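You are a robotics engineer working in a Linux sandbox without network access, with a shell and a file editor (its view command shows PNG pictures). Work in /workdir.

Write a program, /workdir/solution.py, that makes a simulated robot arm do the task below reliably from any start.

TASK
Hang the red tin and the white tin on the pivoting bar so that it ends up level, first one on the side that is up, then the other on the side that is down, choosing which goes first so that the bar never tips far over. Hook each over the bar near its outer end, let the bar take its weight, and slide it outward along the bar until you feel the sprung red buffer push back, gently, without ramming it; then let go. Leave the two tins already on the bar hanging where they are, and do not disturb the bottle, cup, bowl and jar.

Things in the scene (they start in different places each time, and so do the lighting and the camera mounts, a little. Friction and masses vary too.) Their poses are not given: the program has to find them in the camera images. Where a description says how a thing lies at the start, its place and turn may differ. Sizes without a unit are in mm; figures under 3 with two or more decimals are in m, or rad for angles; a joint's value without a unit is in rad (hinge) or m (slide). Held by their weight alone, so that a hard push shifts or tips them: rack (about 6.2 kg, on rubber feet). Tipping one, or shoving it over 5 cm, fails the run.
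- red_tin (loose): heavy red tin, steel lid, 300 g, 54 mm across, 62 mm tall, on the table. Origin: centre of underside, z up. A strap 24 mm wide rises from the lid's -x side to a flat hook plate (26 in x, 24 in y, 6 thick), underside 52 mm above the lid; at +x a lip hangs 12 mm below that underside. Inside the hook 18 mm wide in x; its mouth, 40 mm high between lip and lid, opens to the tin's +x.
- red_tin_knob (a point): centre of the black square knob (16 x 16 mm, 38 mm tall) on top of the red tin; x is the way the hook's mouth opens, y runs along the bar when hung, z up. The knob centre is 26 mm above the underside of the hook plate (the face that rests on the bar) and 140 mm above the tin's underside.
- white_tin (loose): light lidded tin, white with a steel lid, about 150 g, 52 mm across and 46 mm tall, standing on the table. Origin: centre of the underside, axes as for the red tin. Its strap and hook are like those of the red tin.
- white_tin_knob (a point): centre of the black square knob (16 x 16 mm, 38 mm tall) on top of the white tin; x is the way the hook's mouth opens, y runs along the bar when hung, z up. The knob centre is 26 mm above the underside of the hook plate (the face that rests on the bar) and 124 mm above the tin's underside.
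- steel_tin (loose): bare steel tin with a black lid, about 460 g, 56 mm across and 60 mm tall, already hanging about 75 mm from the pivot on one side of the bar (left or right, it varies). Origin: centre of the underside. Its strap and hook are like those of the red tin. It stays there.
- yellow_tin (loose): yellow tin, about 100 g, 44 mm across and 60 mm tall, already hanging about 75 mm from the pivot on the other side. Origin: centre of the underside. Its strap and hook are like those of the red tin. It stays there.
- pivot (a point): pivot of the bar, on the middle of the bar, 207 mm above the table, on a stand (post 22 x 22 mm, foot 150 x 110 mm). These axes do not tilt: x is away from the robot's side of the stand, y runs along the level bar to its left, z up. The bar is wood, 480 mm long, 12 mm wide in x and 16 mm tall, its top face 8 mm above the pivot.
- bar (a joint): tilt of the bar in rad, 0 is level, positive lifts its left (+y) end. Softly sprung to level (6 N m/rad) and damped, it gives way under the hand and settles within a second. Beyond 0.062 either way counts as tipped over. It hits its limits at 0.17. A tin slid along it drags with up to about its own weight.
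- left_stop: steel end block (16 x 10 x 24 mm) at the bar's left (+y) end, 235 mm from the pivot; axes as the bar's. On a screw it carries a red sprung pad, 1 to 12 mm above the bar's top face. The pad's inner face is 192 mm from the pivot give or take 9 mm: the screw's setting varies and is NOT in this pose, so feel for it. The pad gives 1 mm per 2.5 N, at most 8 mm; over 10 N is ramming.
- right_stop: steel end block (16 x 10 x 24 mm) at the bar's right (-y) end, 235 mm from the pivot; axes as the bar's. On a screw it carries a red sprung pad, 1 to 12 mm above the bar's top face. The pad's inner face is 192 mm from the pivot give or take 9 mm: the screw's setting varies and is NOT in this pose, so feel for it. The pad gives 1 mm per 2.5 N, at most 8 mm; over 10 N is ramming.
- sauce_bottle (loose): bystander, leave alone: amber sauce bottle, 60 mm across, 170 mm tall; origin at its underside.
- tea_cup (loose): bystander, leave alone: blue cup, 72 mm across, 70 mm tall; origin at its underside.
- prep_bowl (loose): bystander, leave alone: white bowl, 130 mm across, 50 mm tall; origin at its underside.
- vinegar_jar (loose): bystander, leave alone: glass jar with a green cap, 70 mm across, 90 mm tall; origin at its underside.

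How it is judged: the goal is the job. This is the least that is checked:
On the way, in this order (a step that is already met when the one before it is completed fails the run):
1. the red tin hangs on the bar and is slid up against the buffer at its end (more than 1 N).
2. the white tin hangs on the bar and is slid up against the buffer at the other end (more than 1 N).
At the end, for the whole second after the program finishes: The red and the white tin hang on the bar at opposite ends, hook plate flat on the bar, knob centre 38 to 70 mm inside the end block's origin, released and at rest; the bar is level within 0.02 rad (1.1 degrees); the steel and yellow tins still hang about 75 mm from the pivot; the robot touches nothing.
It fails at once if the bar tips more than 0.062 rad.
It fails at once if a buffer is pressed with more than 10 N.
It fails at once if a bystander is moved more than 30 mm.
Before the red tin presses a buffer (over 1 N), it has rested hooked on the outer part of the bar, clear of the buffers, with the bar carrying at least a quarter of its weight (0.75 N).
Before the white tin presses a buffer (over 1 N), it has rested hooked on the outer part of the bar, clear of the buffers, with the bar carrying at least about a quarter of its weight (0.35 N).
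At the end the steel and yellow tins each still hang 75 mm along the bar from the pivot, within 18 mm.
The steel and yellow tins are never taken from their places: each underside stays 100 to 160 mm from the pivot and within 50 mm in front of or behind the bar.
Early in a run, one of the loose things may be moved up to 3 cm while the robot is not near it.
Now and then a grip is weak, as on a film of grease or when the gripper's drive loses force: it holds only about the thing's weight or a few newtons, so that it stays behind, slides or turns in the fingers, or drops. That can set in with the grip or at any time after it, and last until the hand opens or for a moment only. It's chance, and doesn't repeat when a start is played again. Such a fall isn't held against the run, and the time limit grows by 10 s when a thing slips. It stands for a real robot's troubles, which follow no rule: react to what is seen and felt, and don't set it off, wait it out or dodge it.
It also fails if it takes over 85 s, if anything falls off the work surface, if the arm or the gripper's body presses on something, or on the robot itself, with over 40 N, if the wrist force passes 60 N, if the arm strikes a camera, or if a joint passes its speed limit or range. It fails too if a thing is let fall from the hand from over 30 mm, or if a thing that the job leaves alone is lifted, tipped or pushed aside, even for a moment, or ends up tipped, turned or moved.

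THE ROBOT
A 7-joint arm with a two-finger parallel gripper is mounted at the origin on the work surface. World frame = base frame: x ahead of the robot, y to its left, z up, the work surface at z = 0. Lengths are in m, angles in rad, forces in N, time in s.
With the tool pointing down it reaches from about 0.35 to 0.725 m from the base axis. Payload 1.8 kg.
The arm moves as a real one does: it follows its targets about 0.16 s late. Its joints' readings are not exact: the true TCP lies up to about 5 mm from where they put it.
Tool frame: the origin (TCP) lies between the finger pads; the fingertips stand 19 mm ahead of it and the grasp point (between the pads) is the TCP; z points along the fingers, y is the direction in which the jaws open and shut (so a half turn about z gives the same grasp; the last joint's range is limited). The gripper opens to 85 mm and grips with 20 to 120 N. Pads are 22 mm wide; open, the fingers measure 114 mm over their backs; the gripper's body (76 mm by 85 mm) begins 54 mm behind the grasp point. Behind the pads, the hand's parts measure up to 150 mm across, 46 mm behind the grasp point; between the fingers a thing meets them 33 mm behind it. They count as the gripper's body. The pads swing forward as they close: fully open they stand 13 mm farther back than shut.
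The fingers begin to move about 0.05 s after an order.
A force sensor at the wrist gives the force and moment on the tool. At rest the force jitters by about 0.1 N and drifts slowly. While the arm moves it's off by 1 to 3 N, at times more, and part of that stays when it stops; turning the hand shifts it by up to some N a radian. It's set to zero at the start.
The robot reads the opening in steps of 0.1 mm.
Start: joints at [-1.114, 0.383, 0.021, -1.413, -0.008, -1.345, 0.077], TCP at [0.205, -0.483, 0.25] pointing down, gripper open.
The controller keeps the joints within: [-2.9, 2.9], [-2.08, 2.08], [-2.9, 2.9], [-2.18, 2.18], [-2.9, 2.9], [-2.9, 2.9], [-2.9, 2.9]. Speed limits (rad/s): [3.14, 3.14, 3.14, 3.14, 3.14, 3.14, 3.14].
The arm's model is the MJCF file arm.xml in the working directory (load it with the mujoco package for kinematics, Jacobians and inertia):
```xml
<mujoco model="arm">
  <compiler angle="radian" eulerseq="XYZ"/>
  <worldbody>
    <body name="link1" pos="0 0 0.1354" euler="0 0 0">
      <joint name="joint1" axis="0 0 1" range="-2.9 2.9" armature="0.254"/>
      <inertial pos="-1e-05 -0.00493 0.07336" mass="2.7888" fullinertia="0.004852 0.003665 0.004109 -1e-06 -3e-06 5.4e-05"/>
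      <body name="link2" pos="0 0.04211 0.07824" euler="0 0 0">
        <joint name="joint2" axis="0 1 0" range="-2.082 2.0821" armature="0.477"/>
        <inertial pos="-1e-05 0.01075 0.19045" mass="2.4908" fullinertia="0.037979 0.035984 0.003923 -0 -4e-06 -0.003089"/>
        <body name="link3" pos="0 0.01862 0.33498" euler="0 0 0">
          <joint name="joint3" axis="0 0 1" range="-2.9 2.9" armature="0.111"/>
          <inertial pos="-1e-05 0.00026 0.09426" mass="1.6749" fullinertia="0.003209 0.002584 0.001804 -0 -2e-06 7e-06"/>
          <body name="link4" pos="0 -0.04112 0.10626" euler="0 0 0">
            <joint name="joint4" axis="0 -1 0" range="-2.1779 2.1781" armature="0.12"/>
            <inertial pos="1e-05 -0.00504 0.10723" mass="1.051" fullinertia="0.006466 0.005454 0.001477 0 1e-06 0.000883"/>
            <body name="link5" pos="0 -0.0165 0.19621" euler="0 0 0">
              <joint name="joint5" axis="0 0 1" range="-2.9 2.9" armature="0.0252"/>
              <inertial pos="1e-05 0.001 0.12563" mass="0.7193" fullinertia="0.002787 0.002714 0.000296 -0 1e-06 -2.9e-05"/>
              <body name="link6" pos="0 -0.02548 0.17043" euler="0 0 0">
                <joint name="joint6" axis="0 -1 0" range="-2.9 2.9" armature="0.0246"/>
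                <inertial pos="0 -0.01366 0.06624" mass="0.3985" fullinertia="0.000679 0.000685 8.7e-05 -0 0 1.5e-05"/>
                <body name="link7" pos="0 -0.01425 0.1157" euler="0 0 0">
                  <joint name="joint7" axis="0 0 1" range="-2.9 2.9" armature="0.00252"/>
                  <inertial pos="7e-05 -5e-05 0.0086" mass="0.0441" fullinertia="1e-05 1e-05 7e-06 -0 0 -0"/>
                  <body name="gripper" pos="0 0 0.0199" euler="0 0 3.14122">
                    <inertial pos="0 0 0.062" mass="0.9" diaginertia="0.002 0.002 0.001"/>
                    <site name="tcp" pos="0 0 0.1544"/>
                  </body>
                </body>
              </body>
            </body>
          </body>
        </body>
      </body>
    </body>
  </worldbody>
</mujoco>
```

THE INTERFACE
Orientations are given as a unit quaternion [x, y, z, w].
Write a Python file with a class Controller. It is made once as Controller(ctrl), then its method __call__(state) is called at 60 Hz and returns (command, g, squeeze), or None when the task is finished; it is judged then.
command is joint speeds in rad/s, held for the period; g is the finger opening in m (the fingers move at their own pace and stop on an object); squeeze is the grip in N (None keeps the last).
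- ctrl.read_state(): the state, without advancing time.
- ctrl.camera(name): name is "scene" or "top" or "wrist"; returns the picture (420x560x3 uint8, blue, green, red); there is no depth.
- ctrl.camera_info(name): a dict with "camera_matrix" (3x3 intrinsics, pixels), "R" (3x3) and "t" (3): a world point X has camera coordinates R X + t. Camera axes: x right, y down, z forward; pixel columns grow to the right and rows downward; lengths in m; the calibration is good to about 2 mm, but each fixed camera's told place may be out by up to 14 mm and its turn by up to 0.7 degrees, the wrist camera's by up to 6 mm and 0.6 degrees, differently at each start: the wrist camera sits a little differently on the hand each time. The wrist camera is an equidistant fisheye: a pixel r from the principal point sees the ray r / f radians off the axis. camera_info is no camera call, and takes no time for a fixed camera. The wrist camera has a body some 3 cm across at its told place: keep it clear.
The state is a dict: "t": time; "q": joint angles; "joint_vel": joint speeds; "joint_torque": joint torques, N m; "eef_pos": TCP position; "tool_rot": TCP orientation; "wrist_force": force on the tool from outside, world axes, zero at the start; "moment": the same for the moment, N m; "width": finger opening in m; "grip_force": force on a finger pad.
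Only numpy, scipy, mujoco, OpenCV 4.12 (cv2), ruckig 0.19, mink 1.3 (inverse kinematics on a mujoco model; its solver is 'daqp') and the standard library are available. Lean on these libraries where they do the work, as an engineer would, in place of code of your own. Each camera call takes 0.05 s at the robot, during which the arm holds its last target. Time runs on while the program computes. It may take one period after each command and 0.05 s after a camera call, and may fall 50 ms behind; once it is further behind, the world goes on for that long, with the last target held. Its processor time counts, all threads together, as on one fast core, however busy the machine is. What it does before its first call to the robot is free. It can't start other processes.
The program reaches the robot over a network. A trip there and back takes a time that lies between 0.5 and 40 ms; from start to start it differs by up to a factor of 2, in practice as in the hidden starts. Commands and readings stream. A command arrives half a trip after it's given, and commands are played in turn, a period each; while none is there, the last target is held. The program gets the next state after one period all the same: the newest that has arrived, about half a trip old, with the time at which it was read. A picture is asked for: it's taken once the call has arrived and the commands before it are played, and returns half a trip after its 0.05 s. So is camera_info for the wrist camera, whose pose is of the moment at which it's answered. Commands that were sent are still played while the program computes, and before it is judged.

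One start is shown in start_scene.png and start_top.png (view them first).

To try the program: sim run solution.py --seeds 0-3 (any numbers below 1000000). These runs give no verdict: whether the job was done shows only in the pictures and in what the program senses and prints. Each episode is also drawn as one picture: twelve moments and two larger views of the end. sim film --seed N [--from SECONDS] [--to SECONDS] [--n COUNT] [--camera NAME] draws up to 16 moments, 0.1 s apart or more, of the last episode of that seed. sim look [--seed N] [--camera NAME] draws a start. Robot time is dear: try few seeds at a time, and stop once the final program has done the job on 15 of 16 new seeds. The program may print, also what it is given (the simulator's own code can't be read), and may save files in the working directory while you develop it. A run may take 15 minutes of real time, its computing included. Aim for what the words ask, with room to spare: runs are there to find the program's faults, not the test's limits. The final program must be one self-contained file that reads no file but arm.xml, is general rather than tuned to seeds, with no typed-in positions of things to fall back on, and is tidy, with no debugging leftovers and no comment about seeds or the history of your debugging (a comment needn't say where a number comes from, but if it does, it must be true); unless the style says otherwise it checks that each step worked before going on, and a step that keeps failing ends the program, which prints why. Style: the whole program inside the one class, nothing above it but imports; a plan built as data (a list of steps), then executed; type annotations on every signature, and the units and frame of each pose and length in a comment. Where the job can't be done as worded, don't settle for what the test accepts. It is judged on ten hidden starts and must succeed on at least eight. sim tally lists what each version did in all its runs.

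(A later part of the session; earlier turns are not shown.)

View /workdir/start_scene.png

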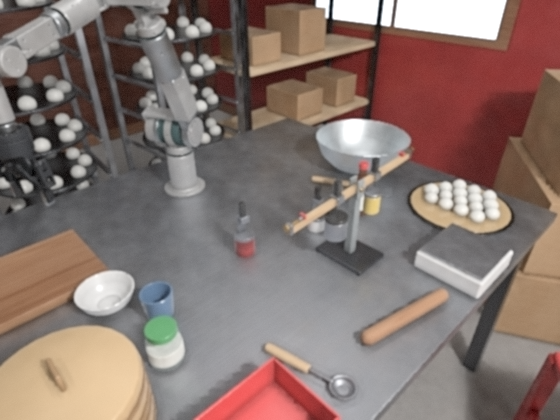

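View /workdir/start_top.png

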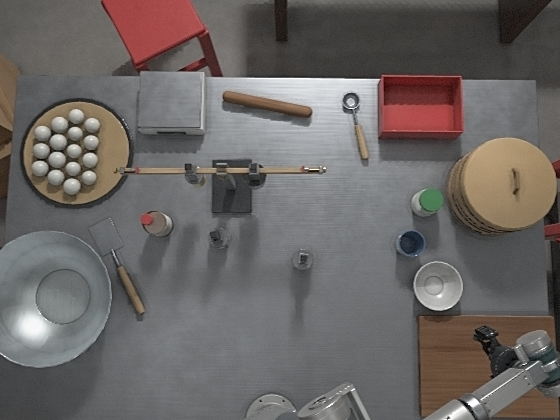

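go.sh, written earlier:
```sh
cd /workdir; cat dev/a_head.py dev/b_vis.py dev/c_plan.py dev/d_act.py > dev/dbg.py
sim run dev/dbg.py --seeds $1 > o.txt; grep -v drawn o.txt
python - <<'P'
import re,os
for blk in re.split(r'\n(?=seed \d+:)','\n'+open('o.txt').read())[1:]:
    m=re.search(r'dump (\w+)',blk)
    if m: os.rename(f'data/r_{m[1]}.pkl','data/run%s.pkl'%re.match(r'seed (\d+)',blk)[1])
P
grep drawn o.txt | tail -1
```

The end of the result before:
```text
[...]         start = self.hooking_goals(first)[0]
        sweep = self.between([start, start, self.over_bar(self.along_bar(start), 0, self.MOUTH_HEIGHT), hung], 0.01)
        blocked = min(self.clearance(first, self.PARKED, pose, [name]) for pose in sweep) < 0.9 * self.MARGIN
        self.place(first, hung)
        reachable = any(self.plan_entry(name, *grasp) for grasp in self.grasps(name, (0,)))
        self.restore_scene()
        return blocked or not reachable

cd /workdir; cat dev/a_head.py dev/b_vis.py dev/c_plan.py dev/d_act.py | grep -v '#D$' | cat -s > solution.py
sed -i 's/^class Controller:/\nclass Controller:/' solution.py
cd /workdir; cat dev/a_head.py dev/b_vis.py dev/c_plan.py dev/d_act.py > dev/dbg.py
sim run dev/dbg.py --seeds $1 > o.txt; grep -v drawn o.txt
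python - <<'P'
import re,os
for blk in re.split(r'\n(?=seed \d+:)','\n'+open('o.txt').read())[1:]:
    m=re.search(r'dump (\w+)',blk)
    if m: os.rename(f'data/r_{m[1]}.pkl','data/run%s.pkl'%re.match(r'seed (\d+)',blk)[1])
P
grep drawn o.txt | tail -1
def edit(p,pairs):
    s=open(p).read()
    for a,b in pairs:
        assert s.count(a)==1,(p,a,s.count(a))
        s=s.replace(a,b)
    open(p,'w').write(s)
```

```bash
cd /workdir; sed -n 118,335p dev/d_act.py
```

```text
        return self.shifted(pose, (0, 0, max(self.OVERHEAD - pose[2, 3], 0)))

    def view_from(self, viewpoints: Sequence[tuple[Sequence[float], float]], views: list[View]) -> Iterator[np.ndarray]:
        """Adds to `views` a picture from each viewpoint (world TCP, forward lean)."""
        self.opening = self.OPEN
        for xyz, lean in viewpoints:
            yield from self.move([self.pose(xyz, 0, -lean, np.pi)], 0.6)
            yield from self.settle()
            views.append(self.look())

    def slipped(self, view: View) -> bool:
        """Whether the grip gave way, or the tin is seen to have slid or swung in it; if so, it is measured anew."""
        expected = view.hand @ self.grip
        pinch = np.array([0, 0, self.GRASP_HEIGHT - 0.006])  # hook frame: the middle of what the pads cover
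        _, unmoved = self.fit(self.held, [view], expected, (0.0002, 0.0002, 0, 0, 0.003, 0), 0.002, 1, pinch)
        guesses = [expected @ self.pose(pinch - (0, 0, drop), pitch=swing) @ self.pose(-pinch)
                   for drop in (0, 0.008, 0.016) for swing in (-0.12, 0, 0.12)]
        pose, _ = max((self.fit(self.held, [view], guess, (0.0004, 0.0003, 0.003, 0, 0.04, 0), 0.004, 1, pinch)
                       for guess in guesses), key=lambda result: result[1])
        pose, match = self.fit(self.held, [view], pose, (0.0003, 0.0003, 0.002, 0, 0.015, 0), 0.002, 2, pinch)
        self.log("grip", self.rel(expected, pose), unmoved, match, self.state["grip_force"], self.state["width"])  #D
        if max(match, unmoved) < self.LEAST_MATCH:
            raise self.Setback("the tin is askew in the fingers")
        if match < 1.3 * unmoved and not self.weakened:
            return False
        self.weakened = False
        self.grip = np.linalg.inv(view.hand) @ pose
        return True

    def refit_bar(self, view: View) -> None:
        """Shifts the bar across its length to where a close picture shows the part next to the hand."""
        bar, near = self.where["bar"], (0, self.along_bar(view.hand), 0)
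        seen, match = self.fit("bar", [view], bar, (0.002, 0, 0, 0, 0, 0.005), 0.002, 3, near)
        self.log("bar", self.rel(bar @ self.pose(near), seen @ self.pose(near)), match)  #D
        if match < self.BAR_MATCH:
            raise self.Setback("the bar is not where it was seen")
        self.move_bar(self.shifted(bar, ((seen - bar) @ (*near, 1))[:3]))

    def move_bar(self, bar: np.ndarray) -> None:
        """Notes a new pose of the bar, and moves what is on it along."""
        change = bar @ np.linalg.inv(self.where["bar"])
        for name in ("bar", "buffer-1", "buffer1", *self.hung):
            self.where[name] = change @ self.where[name]
        self.restore_scene()

    def find_on_bar(self, name: str, views: Sequence[View], place: float) -> bool:
        """Finds a tin that has been left hanging near a bar y."""
        bar = self.loaded_bar(place, self.TINS[name].weight)
        expected = bar @ self.pose((0, place, self.BAR_TOP))
        self.place("bar", bar)
        pose, match = self.fit(name, views, expected, (0.002, 0.003, 0.001, 0, 0.01, 0.03), 0.002)
        self.log("on bar", self.rel(expected, pose), match)  #D
        found = match > self.LEAST_MATCH and abs((pose - expected)[:3, 3] @ bar[:3, 0]) < 0.007
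        if found:
            self.where[name] = pose
        self.place(name, self.PARKED)
        self.restore_scene()
        return found

    def grasp(self, name: str) -> Iterator[np.ndarray]:
        """Closes in on a knob, correcting from two closer looks, and grips it."""
        transfer, planned, self.working_on = self.transfer, self.where[name], name
        if transfer is None:
            raise self.Setback(f"there is no room, within reach, to grasp and move the {name} tin")
        self.log("plan", name, "lean", np.arctan2(transfer.grasp[2, 0], -transfer.grasp[2, 2]), "turn", self.heading(transfer.grasp), [p[:3, 3].round(3).tolist() for p in transfer.entry + transfer.carry[1:]])  #D
        self.opening = self.AJAR
        views, pose = [], planned
        for stop, spread in zip(transfer.entry, (0.002, 0.0012)):
            yield from self.move([self.shifted(stop, (pose - planned)[:3, 3])])
            yield from self.settle()
            views.append(self.look())
            seen, match = self.fit(name, views, pose, self.level_spread(pose, spread, 0.06), 0.002)
            self.log("look", self.rel(self.where[name], seen), match, seen[2, 3])  #D
            if match > self.LEAST_MATCH:
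                self.where[name] = pose = seen
            elif stop is transfer.entry[-1]:  # from overhead a leaning hand may hide the tin
                raise self.Setback("the tin is not where it was seen")
        self.place(name, self.PARKED)
        knob, match = self.fit("knob", views[-1:], pose, self.level_spread(pose, 0.001, 0.07), 0.001, 4)
        self.place("knob", self.PARKED)
        self.log("knob", self.rel(pose, knob), match)  #D
        sight = knob[:3, 3] - (views[-1].hand @ self.mount)[:3, 3]
        from_above = -sight @ pose[:3, 2] > 0.87 * np.linalg.norm(sight)  # the knob's top shows its turn best
        if from_above and match > self.KNOB_MATCH:
            pose = knob
        goal = self.corrected_grasp(name, planned, pose)
        straight_down = np.allclose(transfer.entry[-1][:2, 3], (planned @ transfer.grasp)[:2, 3])
        if straight_down and self.bound_for_bar():
            yield from self.square_up(self.aim(goal))
            pose = goal @ np.linalg.inv(transfer.grasp)
        else:
            yield from self.move([self.aim(goal)], 0.15, 10.0)
        yield from self.settle()
        seen = np.linalg.inv(self.hand()) @ pose
        self.log("at grasp", self.rel(pose @ transfer.grasp, self.hand()), self.force(6))  #D
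        self.free = self.force(6)
        self.squeeze = self.FIRM_SQUEEZE if self.toppled(pose) else self.SQUEEZE
        yield from self.set_opening(0.0)
        self.log("closed", self.state["width"], self.state["grip_force"], self.force(6))  #D
        if not 0.012 < self.state["width"] < 0.025:
            raise self.Setback("the fingers missed the knob")
        seen[1, 3] = 0  # the jaws centre the knob
        view = self.look()
        pose, _ = self.fit(name, [view], view.hand @ seen, (0.001, 0.0005, 0, 0, 0.003, 0.03), 0.0015)
        self.log("seated", self.rel(view.hand @ seen, pose), _)  #D
        self.held, self.grip, self.weakened = name, np.linalg.inv(view.hand) @ pose, False
        self.trail, self.mouth_scores = [] if name in self.hooked else [pose], np.zeros(4)
        del self.where[name]
        if self.bound_for_bar():
            self.check_mouth(view)

    def corrected_grasp(self, name: str, planned: np.ndarray, seen: np.ndarray) -> np.ndarray:
        """Tool pose to grasp a tin seen off its planned pose: turned with it, or as far as reach and room allow."""
        self.set_fingers(self.AJAR)
        turn = np.arcsin(np.cross(planned[:3, 1], seen[:3, 1])[2])
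        for share in (1, 0.5, 0) if abs(turn) < 0.35 else ():
            goal = self.pose(seen[:3, 3], share * turn) @ self.shifted(planned, -planned[:3, 3]) @ self.transfer.grasp
            route = self.between([self.forward(self.target), self.aim(goal)], 0.025)
            if self.clearance(name, goal) > 0.001 and self.inverse(route, self.target, planning=False) is not None:
                return goal
        raise self.Setback("the tin stands too far off its planned pose")

    def bound_for_bar(self) -> bool:
        """Whether the planned transfer takes a tin from the table to the bar."""
        return bool(self.transfer.carry) and self.transfer.carry[-1][2, 3] > self.PIVOT_HEIGHT

    def square_up(self, goal: np.ndarray) -> Iterator[np.ndarray]:
        """Lowers the tool to a grasp, narrowing the jaws on the way as fast as the knob gives way to a light touch.

        Pads at rest would lock a knob that stands a little turned; sliding pads turn it square.
        """
        yield from self.move([self.shifted(goal, (0, 0, 0.016))], 0.15, 10.0)
        yield from self.wait(0.1)
        self.opening = self.KNOB + 0.003
        for joints in self.move([goal], 0.016):
            if self.state["width"] < self.opening + 0.001 and self.state["grip_force"] < 0.8:
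                self.opening = max(self.opening - 0.004 * self.DT, self.KNOB + 0.0002)
            yield joints

    def check_mouth(self, view: View) -> None:
        """Adds a view of the held tin to the evidence on which way its mouth opens, and corrects that if need be."""
        if self.weakened:
            return
        pose, turns = view.hand @ self.grip, [self.pose(yaw=quarter * np.pi / 2) for quarter in range(4)]
        self.mouth_scores += [self.fit(self.held, [view], pose @ turn, (0.0007, 0.0007, 0, 0, 0, 0.02), 0.002, 2)[1]
                              for turn in turns]
        self.log("mouth", self.mouth_scores)  #D
        if self.mouth_scores.max() > self.mouth_scores[0] + 0.02:
            turn = turns[self.mouth_scores.argmax()]
            self.grip, self.trail = self.grip @ turn, [passed @ turn for passed in self.trail]
            raise self.Setback("the hook's mouth opens another way than was seen from afar")

    def take_on_bar(self, name: str) -> Iterator[np.ndarray]:
        """Grips again a tin that was left hanging, and weighing the bar down, before it was finished."""
        unloaded = self.where["bar"]
        self.move_bar(self.loaded_bar(self.hooked[name], self.TINS[name].weight))
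        try:
            self.transfer = self.plan_transfer(name, [], (0,))
            yield from self.grasp(name)
        finally:
            self.move_bar(unloaded)

    def lift(self) -> Iterator[np.ndarray]:
        """Raises the held tin a little and checks that the grip is sound."""
        lifted = self.shifted(self.forward(self.target), (0, 0, self.transfer.carry[0][2, 3] - self.trail[0][2, 3]))
        yield from self.move([lifted], 0.1, until=lambda: self.weakened)
        yield from self.settle()
        self.log("lifted", self.force(6) - self.free)  #D
        weak = self.weakened
        if self.bound_for_bar():
            view = self.look()
            self.check_mouth(view)
            weak = self.slipped(view)
        if weak:
            raise self.Setback("the grip is weak")

    def put_down(self) -> Iterator[np.ndarray]:
        """Lowers the held tin straight down until the table takes its weight, and lets go."""
        resting = self.resting(self.held, self.forward(self.target) @ self.grip)
        tool, touch = resting @ np.linalg.inv(self.grip), self.force(6)[2] + self.TINS[self.held].weight + 1.0
        yield from self.move([self.shifted(tool, (0, 0, -0.004))], 0.025, until=lambda: self.force(3)[2] > touch)
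        yield from self.wait(0.2)
        self.where[self.held], self.held = resting, None
        yield from self.set_opening(self.AJAR)

    def put_back(self, name: str) -> Iterator[np.ndarray]:
        """Returns the held tin to the table the way it came, unless it is gone or the bar carries it."""
        trail, self.trail = self.trail, []
        try:
            yield from self.settle()
            while len(trail) > 1:
                yield from self.move([trail[-1] @ np.linalg.inv(self.grip)], 0.25)
                trail.pop()
            if trail:
                self.hooked.pop(name, None)
                yield from self.put_down()
        except self.Setback:
            if self.state["width"] > self.EMPTY:  # still in the fingers: keep hold for the next try
                self.trail = trail
                raise
        if self.held:
            self.where[name], self.held = self.resting(name, self.hand() @ self.grip), None

    def set_aside(self, name: str, neighbours: Sequence[str] = ()) -> Iterator[np.ndarray]:
        """Stands a tin on open table and finds it there; if it is hemmed in, a close neighbour goes first."""
        toppled = self.toppled(self.where[name])
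        self.transfer = self.plan_transfer(name, self.table_goals(name), (0, np.pi) if toppled else self.ANY_TURN)
        if self.transfer is None:
            for other in neighbours:
                if np.linalg.norm((self.where[other] - self.where[name])[:2, 3]) < 0.2:
                    yield from self.set_aside(other)
                    yield from self.set_aside(name)
                    return
        self.log("aside", name, self.transfer and self.transfer.carry[-1][:3, 3])  #D
        yield from self.grasp(name)
        yield from self.lift()
        yield from self.carry(name)
        yield from self.put_down()
```

```bash
cd /workdir; python - <<'P'
exec(open('dev/ed.py').read())
edit('dev/d_act.py',[("""        except self.Setback:
            if self.state["width"] > self.EMPTY:  # still in the fingers: keep hold for the next try
                self.trail = trail
                raise
""","""        except self.Setback:
            if self.state["width"] > self.EMPTY:  # still in the fingers: keep hold for the next try
                raise
        finally:
            self.trail = trail
""")])
P
cat dev/[a-d]_*.py dev/inject.py > dev/i1.py
cat >> dev/i1.py <<'P'
_wrap("hook","red",40,"fail")
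_tick = Controller.tick
def _t(self, joints):
    d = self.__dict__.setdefault("done", set())
    if ("hook","red") in d and "t" not in d:
        self.n = getattr(self,"n",0)+1
        if self.n > 70:
            d.add("t"); print("INJECT in move", self.state["t"]); raise self.Setback("injected in move")
    yield from _tick(self, joints)
Controller.tick = _t
P
sim run dev/i1.py --seeds 247 | grep -Ev '^[0-9.]+ (look|knob|grip|mouth|bar|rel|at grasp|seated) ' ; bash dev/go.sh 240 | grep -Ev '^[0-9.]+ (look|knob|grip|bar|rel|at grasp|seated) '; sim tally | tail -8
```

```text
seed 247: ran (73.83 s, 2.01 s of it while the program computed)
  peaks (forces smoothed over 0.04 s; joint_speed as a share of its limit): {'wrist_N': 11.09, 'joint_speed': 0.49}
  printed:
    7.9 mount [-2.7865 -0.7625  1.3002] bar [ 0.6326 -0.0613  0.2095] 0.0303 -0.0457 0.5387 [-0.199, 0.191]
    7.9 red found [ 0.4706 -0.1448  0.1123] 0.085 0.2879 3
    7.9 votes [ 64.  18. -19.  19.] 0.085
    7.9 rel [-0.1645 -0.0786]
    7.9 white found [0.5443 0.0807 0.0984] 0.3006 0.3012 5
    7.9 votes [115.  57.  -1.  73.] 0.3006
    7.9 rel [-0.0839  0.1446]
    7.9 plan red lean 0.2 turn -0.0 [[0.47, -0.145, 0.31], [0.47, -0.145, 0.195], [0.471, -0.145, 0.136], [0.471, -0.145, 0.239], [0.588, -0.23, 0.247], [0.588, -0.23, 0.247]]
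    10.1 look d[-2.0 0.1 0.0]mm r[0.000 0.000 -0.169] 0.3044 0.1165
    11.3 look d[-0.1 -0.2 0.0]mm r[0.000 0.000 0.023] 0.2927 0.1165
    11.3 knob d[-1.4 -0.4 0.0]mm r[0.000 0.000 -0.039] 0.2561
    13.5 at grasp d[-0.2 -0.4 0.3]mm r[-0.000 0.001 -0.002] [0.7199 0.059  1.0546]
    13.7 closed 0.0151 41.2182 [0.5727 0.2289 3.1365]
    13.8 seated d[0.4 0.8 -0.0]mm r[-0.000 -0.001 -0.074] 0.3788
    13.8 mouth [0.3968 0.2839 0.2951 0.2946]
    14.7 lifted [-0.1277 -0.0148 -3.651 ]
    14.7 mouth [0.7864 0.5468 0.5963 0.5588]
    14.7 grip d[-0.7 0.6 -7.3]mm r[-0.000 -0.013 0.000] 0.3451 0.3941 40.4866 0.0151
    17.1 mouth [1.2295 0.9051 0.9476 0.9145]
    17.1 grip d[0.2 -0.3 -5.3]mm r[-0.000 -0.006 -0.000] 0.4591 0.4718 40.4553 0.0151
    17.1 bar d[-1.6 -0.0 0.0]mm r[0.000 0.000 -0.001] 0.4782
    17.1 buffer -0.203
    INJECT hook red fail 17.8583
    17.9 s, hook red: injected.
    INJECT in move 19.025
    19.0 s, recover red: injected in move.
    32.5 red found [ 0.473  -0.1467  0.1129] -0.0902 0.3078 5
    32.5 votes [ 94.  26. -12.  43.] -0.0902
    32.5 rel [-0.1621 -0.0806]
    32.5 white found [0.5447 0.081  0.0984] 0.3454 0.2962 5
    32.5 votes [114.  60.  -2.  69.] 0.3454
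    32.5 rel [-0.0836  0.1449]
    32.5 plan red lean 0.2 turn -0.0 [[0.473, -0.147, 0.31], [0.473, -0.147, 0.195], [0.473, -0.147, 0.136], [0.473, -0.147, 0.239], [0.586, -0.234, 0.247], [0.586, -0.234, 0.247]]
    34.4 look d[-2.5 -0.1 0.0]mm r[0.000 0.000 -0.066] 0.3335 0.1165
    35.6 look d[0.4 -0.3 0.0]mm r[0.000 0.000 0.020] 0.3279 0.1165
    35.6 knob d[0.6 -0.3 0.0]mm r[0.000 0.000 -0.002] 0.2763
    37.5 at grasp d[-0.4 -0.6 0.5]mm r[0.000 0.001 -0.001] [0.9464 0.3271 0.6524]
    37.8 closed 0.0151 41.2231 [0.4328 0.5648 2.6204]
    37.8 seated d[-1.4 0.7 0.0]mm r[-0.000 -0.004 -0.031] 0.4075
    37.8 mouth [0.4217 0.2799 0.3084 0.3109]
    38.7 lifted [-0.222  -0.2956 -3.3318]
    38.7 mouth [0.7671 0.5152 0.5625 0.5617]
    38.7 grip d[-1.1 0.7 -7.8]mm r[0.000 -0.006 0.000] 0.3335 0.3826 40.5898 0.0151
    41.0 mouth [1.2077 0.8576 0.9157 0.9161]
    41.0 grip d[-0.5 -0.9 -4.8]mm r[0.000 -0.012 0.000] 0.4757 0.4515 40.5642 0.0151
    41.0 bar d[-0.4 0.0 0.0]mm r[0.000 0.000 -0.003] 0.4805
    41.0 buffer -0.203
    42.6 grip d[-0.4 -0.5 -5.4]mm r[-0.000 -0.019 0.000] 0.4028 0.4228 40.5513 0.0151
    42.6 bar d[0.2 -0.0 0.0]mm r[0.000 0.000 -0.000] 0.4167
    43.5 engaged [-0.1656  0.2137 -0.3849] d[-1.2 -3.3 5.3]mm r[-0.001 -0.001 -0.004]
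    45.0 loaded [0.1017 0.0056 2.4992] 2.5
    48.5 pressed 3.7653 drag 0.3942 past 0.001 [-1.1445  4.245   2.4862]
    49.8 eased 0.4751 -0.0006
    51.2 on bar d[-1.5 -1.1 0.3]mm r[0.000 0.017 -0.008] 0.4002
    51.2 plan white lean 0.2 turn -0.0 [[0.545, 0.081, 0.31], [0.545, 0.081, 0.179], [0.545, 0.081, 0.12], [0.545, 0.081, 0.239], [0.576, 0.097, 0.246], [0.576, 0.097, 0.246]]
    52.7 look d[0.6 -1.3 0.0]mm r[0.000 0.000 -0.037] 0.2989 0.1005
    54.0 look d[-1.1 1.0 0.0]mm r[0.000 0.000 -0.010] 0.2854 0.1005
    54.0 knob d[-0.3 -0.3 0.0]mm r[0.000 0.000 -0.021] 0.2397
    55.9 at grasp d[-0.1 -0.2 0.2]mm r[-0.000 0.001 -0.000] [0.5997 0.4551 0.1938]
    56.1 closed 0.0151 41.0107 [0.6583 0.3018 1.4727]
    56.2 seated d[-0.1 -0.5 -0.0]mm r[-0.000 0.003 0.063] 0.3497
    56.2 mouth [0.3453 0.2923 0.2867 0.2962]
    57.0 lifted [ 0.2158  0.227  -1.8106]
    57.1 mouth [0.7155 0.6082 0.5964 0.6176]
    57.1 grip d[-0.9 0.4 -3.4]mm r[-0.000 -0.013 0.000] 0.3739 0.384 40.6419 0.0151
    59.3 mouth [1.2096 0.9947 0.9913 1.0302]
    59.3 grip d[-1.2 0.0 -3.8]mm r[-0.000 0.001 0.000] 0.4899 0.4998 40.6404 0.0151
    59.3 bar d[1.1 0.0 0.0]mm r[0.000 -0.000 0.004] 0.5533
    59.3 buffer 0.19
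    60.8 grip d[-0.6 0.1 -2.3]mm r[0.000 -0.003 0.000] 0.4376 0.438 40.6402 0.0151
    60.8 bar d[-0.3 0.0 -0.0]mm r[-0.000 0.000 0.004] 0.4653
    61.7 engaged [ 0.0344 -0.1069  0.1156] d[-0.1 0.5 5.3]mm r[-0.000 -0.001 0.001]
    62.8 loaded [-0.1917 -0.0817  1.4425] 1.4
    66.9 pressed 4.1241 drag 0.1974 past 0.0031 [-0.7834 -4.3899  0.9245]
    68.3 eased 1.9427 0.0019
    69.7 on bar d[-2.4 0.9 -0.7]mm r[-0.000 -0.025 -0.030] 0.3876
    Both tins hang at their buffers; the bar's tilt reads -0.011 rad, give or take 0.01.
    dump 4f57bc
seed 247 drawn, picture: /workdir/pics/film_108_247.png
1 run
seed 240: ran (54.29 s, 1.59 s of it while the program computed)
  peaks (forces smoothed over 0.04 s; joint_speed as a share of its limit): {'wrist_N': 5.55, 'joint_speed': 0.49}
  printed:
    7.9 mount [ 4.1743 -1.0315 -0.9499] bar [ 0.522  -0.1084  0.2069] -0.0194 -0.0407 0.4356 [-0.198, 0.196]
    7.9 red found [0.5685 0.047  0.1112] 0.1455 0.3427 5
    7.9 votes [106.  55.  -8.  67.] 0.1455
    7.9 rel [0.0435 0.1562]
    7.9 white found [ 0.3941 -0.2083  0.0968] 0.1615 0.2763 3
    7.9 votes [31. 24. -3.  4.] 0.1615
    7.9 rel [-0.1259 -0.1024]
    7.9 plan red lean -0.3 turn 0.0 [[0.569, 0.047, 0.31], [0.569, 0.047, 0.193], [0.586, 0.065, 0.134], [0.598, 0.066, 0.36], [0.456, 0.069, 0.36], [0.438, -0.273, 0.36], [0.469, -0.274, 0.36], [0.469, -0.274, 0.244]]
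    10.8 look d[0.6 -0.4 0.0]mm r[0.000 0.000 -0.023] 0.2923 0.1139
    12.1 look d[-1.0 0.1 0.0]mm r[0.000 0.000 0.013] 0.3146 0.1139
    12.1 knob d[0.3 0.1 0.0]mm r[0.000 0.000 0.014] 0.3798
    13.9 at grasp d[-0.0 -1.0 -0.0]mm r[-0.002 0.001 0.000] [ 4.7512 -7.7687  2.8269]
    14.2 closed 0.0152 40.8943 [ 5.0044 -8.1221  4.5121]
    14.2 seated d[0.7 -0.5 0.0]mm r[0.000 -0.003 -0.001] 0.3636
    14.2 mouth [0.3626 0.292  0.2754 0.2766]
    15.4 lifted [ 0.2221 -0.2026 -4.7907]
    15.5 mouth [0.7471 0.6034 0.5682 0.5734]
    15.5 grip d[-0.4 -0.3 -0.9]mm r[-0.000 -0.005 -0.000] 0.3782 0.3866 39.9162 0.0152
    20.3 mouth [1.038  0.825  0.816  0.7987]
    20.3 grip d[-2.1 -0.5 -1.1]mm r[0.000 0.042 -0.000] 0.2553 0.3553 39.0927 0.0152
    20.3 bar d[1.1 0.0 0.0]mm r[0.000 0.000 -0.000] 0.4738
    20.3 buffer -0.2
    21.9 grip d[-0.3 0.2 0.0]mm r[0.000 0.017 -0.000] 0.423 0.4254 39.0693 0.0152
    21.9 bar d[0.7 -0.0 0.0]mm r[0.000 0.000 0.001] 0.4983
    22.8 engaged [-0.0802 -0.0565 -0.3052] d[-1.0 -2.2 5.2]mm r[-0.001 -0.001 -0.002]
    24.3 loaded [ 0.8167 -0.1338  1.9394] 2.5
    28.5 pressed 3.7755 drag 1.0971 past 0.0027 [-1.0812  4.9778  1.945 ]
    29.6 eased 1.5627 0.0013
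    31.0 on bar d[-0.3 -0.7 -0.0]mm r[0.000 -0.014 -0.009] 0.4092
    31.0 plan white lean 0.2 turn -0.0 [[0.394, -0.208, 0.31], [0.394, -0.208, 0.177], [0.394, -0.208, 0.118], [0.394, -0.208, 0.239], [0.477, 0.057, 0.244], [0.477, 0.057, 0.244]]
    32.6 look d[0.5 0.6 0.0]mm r[0.000 0.000 -0.054] 0.2922 0.0979
    33.9 look d[1.7 -0.1 0.0]mm r[0.000 0.000 -0.028] 0.3063 0.0979
    33.9 knob d[0.9 -0.3 0.0]mm r[0.000 0.000 -0.022] 0.2629
    35.8 at grasp d[-0.6 0.1 0.4]mm r[-0.001 -0.000 0.000] [ 5.3638 -7.9025 -0.6453]
    36.1 closed 0.0152 41.1909 [ 5.4053 -7.9079  0.7031]
    36.1 seated d[0.1 -0.4 -0.0]mm r[0.000 -0.005 -0.001] 0.3954
    36.1 mouth [0.3864 0.317  0.3255 0.3125]
    36.9 lifted [-0.1735 -0.0181 -1.2764]
    37.0 mouth [0.7816 0.6514 0.6587 0.6502]
    37.0 grip d[0.0 0.2 -2.1]mm r[0.000 -0.005 0.000] 0.399 0.4027 40.792 0.0152
    39.8 mouth [1.3107 1.0448 1.1062 1.0611]
    39.8 grip d[-0.7 0.1 -3.9]mm r[0.000 -0.006 -0.000] 0.5392 0.5455 40.823 0.0152
    39.8 bar d[-1.3 0.0 -0.0]mm r[-0.000 -0.000 -0.000] 0.6081
    39.8 buffer 0.197
    41.1 grip d[-0.0 0.1 -1.4]mm r[0.000 -0.006 -0.000] 0.4357 0.4342 40.8327 0.0152
    41.1 bar d[-0.4 0.0 0.0]mm r[-0.000 0.000 -0.004] 0.4868
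    42.0 engaged [ 0.1133 -0.1802 -0.3727] d[-0.0 0.9 5.3]mm r[-0.000 -0.001 0.001]
    43.1 loaded [0.3912 0.3611 1.5584] 1.4
    47.3 pressed 4.2804 drag 0.6204 past 0.0035 [-0.9289 -4.9351  1.0128]
    48.7 eased 1.8824 0.002
    50.0 on bar d[0.3 0.7 -0.0]mm r[-0.000 -0.009 -0.015] 0.3717
    Both tins hang at their buffers; the bar's tilt reads +0.003 rad, give or take 0.01.
    dump e8b395
1 run
seed 240 drawn, picture: /workdir/pics/film_109_240.png
version 28, solution.py: 9 runs, on seeds 221,230-237; peak wrist force 15 N, highest fall 0 mm, largest shift of a thing to be left alone 0 mm
version 29, dev/dbg.py: 2 runs, on seeds 231-232; peak wrist force 12 N, highest fall 0 mm, largest shift of a thing to be left alone 0 mm
version 30, dev/dbg.py: 2 runs, on seeds 231-232; peak wrist force 7 N, highest fall 0 mm, largest shift of a thing to be left alone 0 mm
version 31, solution.py as it stands: 8 runs, on seeds 240-247; peak wrist force 12 N, highest fall 104 mm, largest shift of a thing to be left alone 0 mm
version 32, dev/dbg.py: 1 runs, on seeds 240; peak wrist force 16 N, highest fall 0 mm, largest shift of a thing to be left alone 0 mm
version 33, dev/i1.py: 1 runs, on seeds 247; peak wrist force 5 N, highest fall 110 mm, largest shift of a thing to be left alone 9 mm
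version 34, dev/i1.py: 1 runs, on seeds 247; peak wrist force 11 N, highest fall 0 mm, largest shift of a thing to be left alone 0 mm
version 35, dev/dbg.py: 1 runs, on seeds 240; peak wrist force 6 N, highest fall 0 mm, largest shift of a thing to be left alone 0 mm
```

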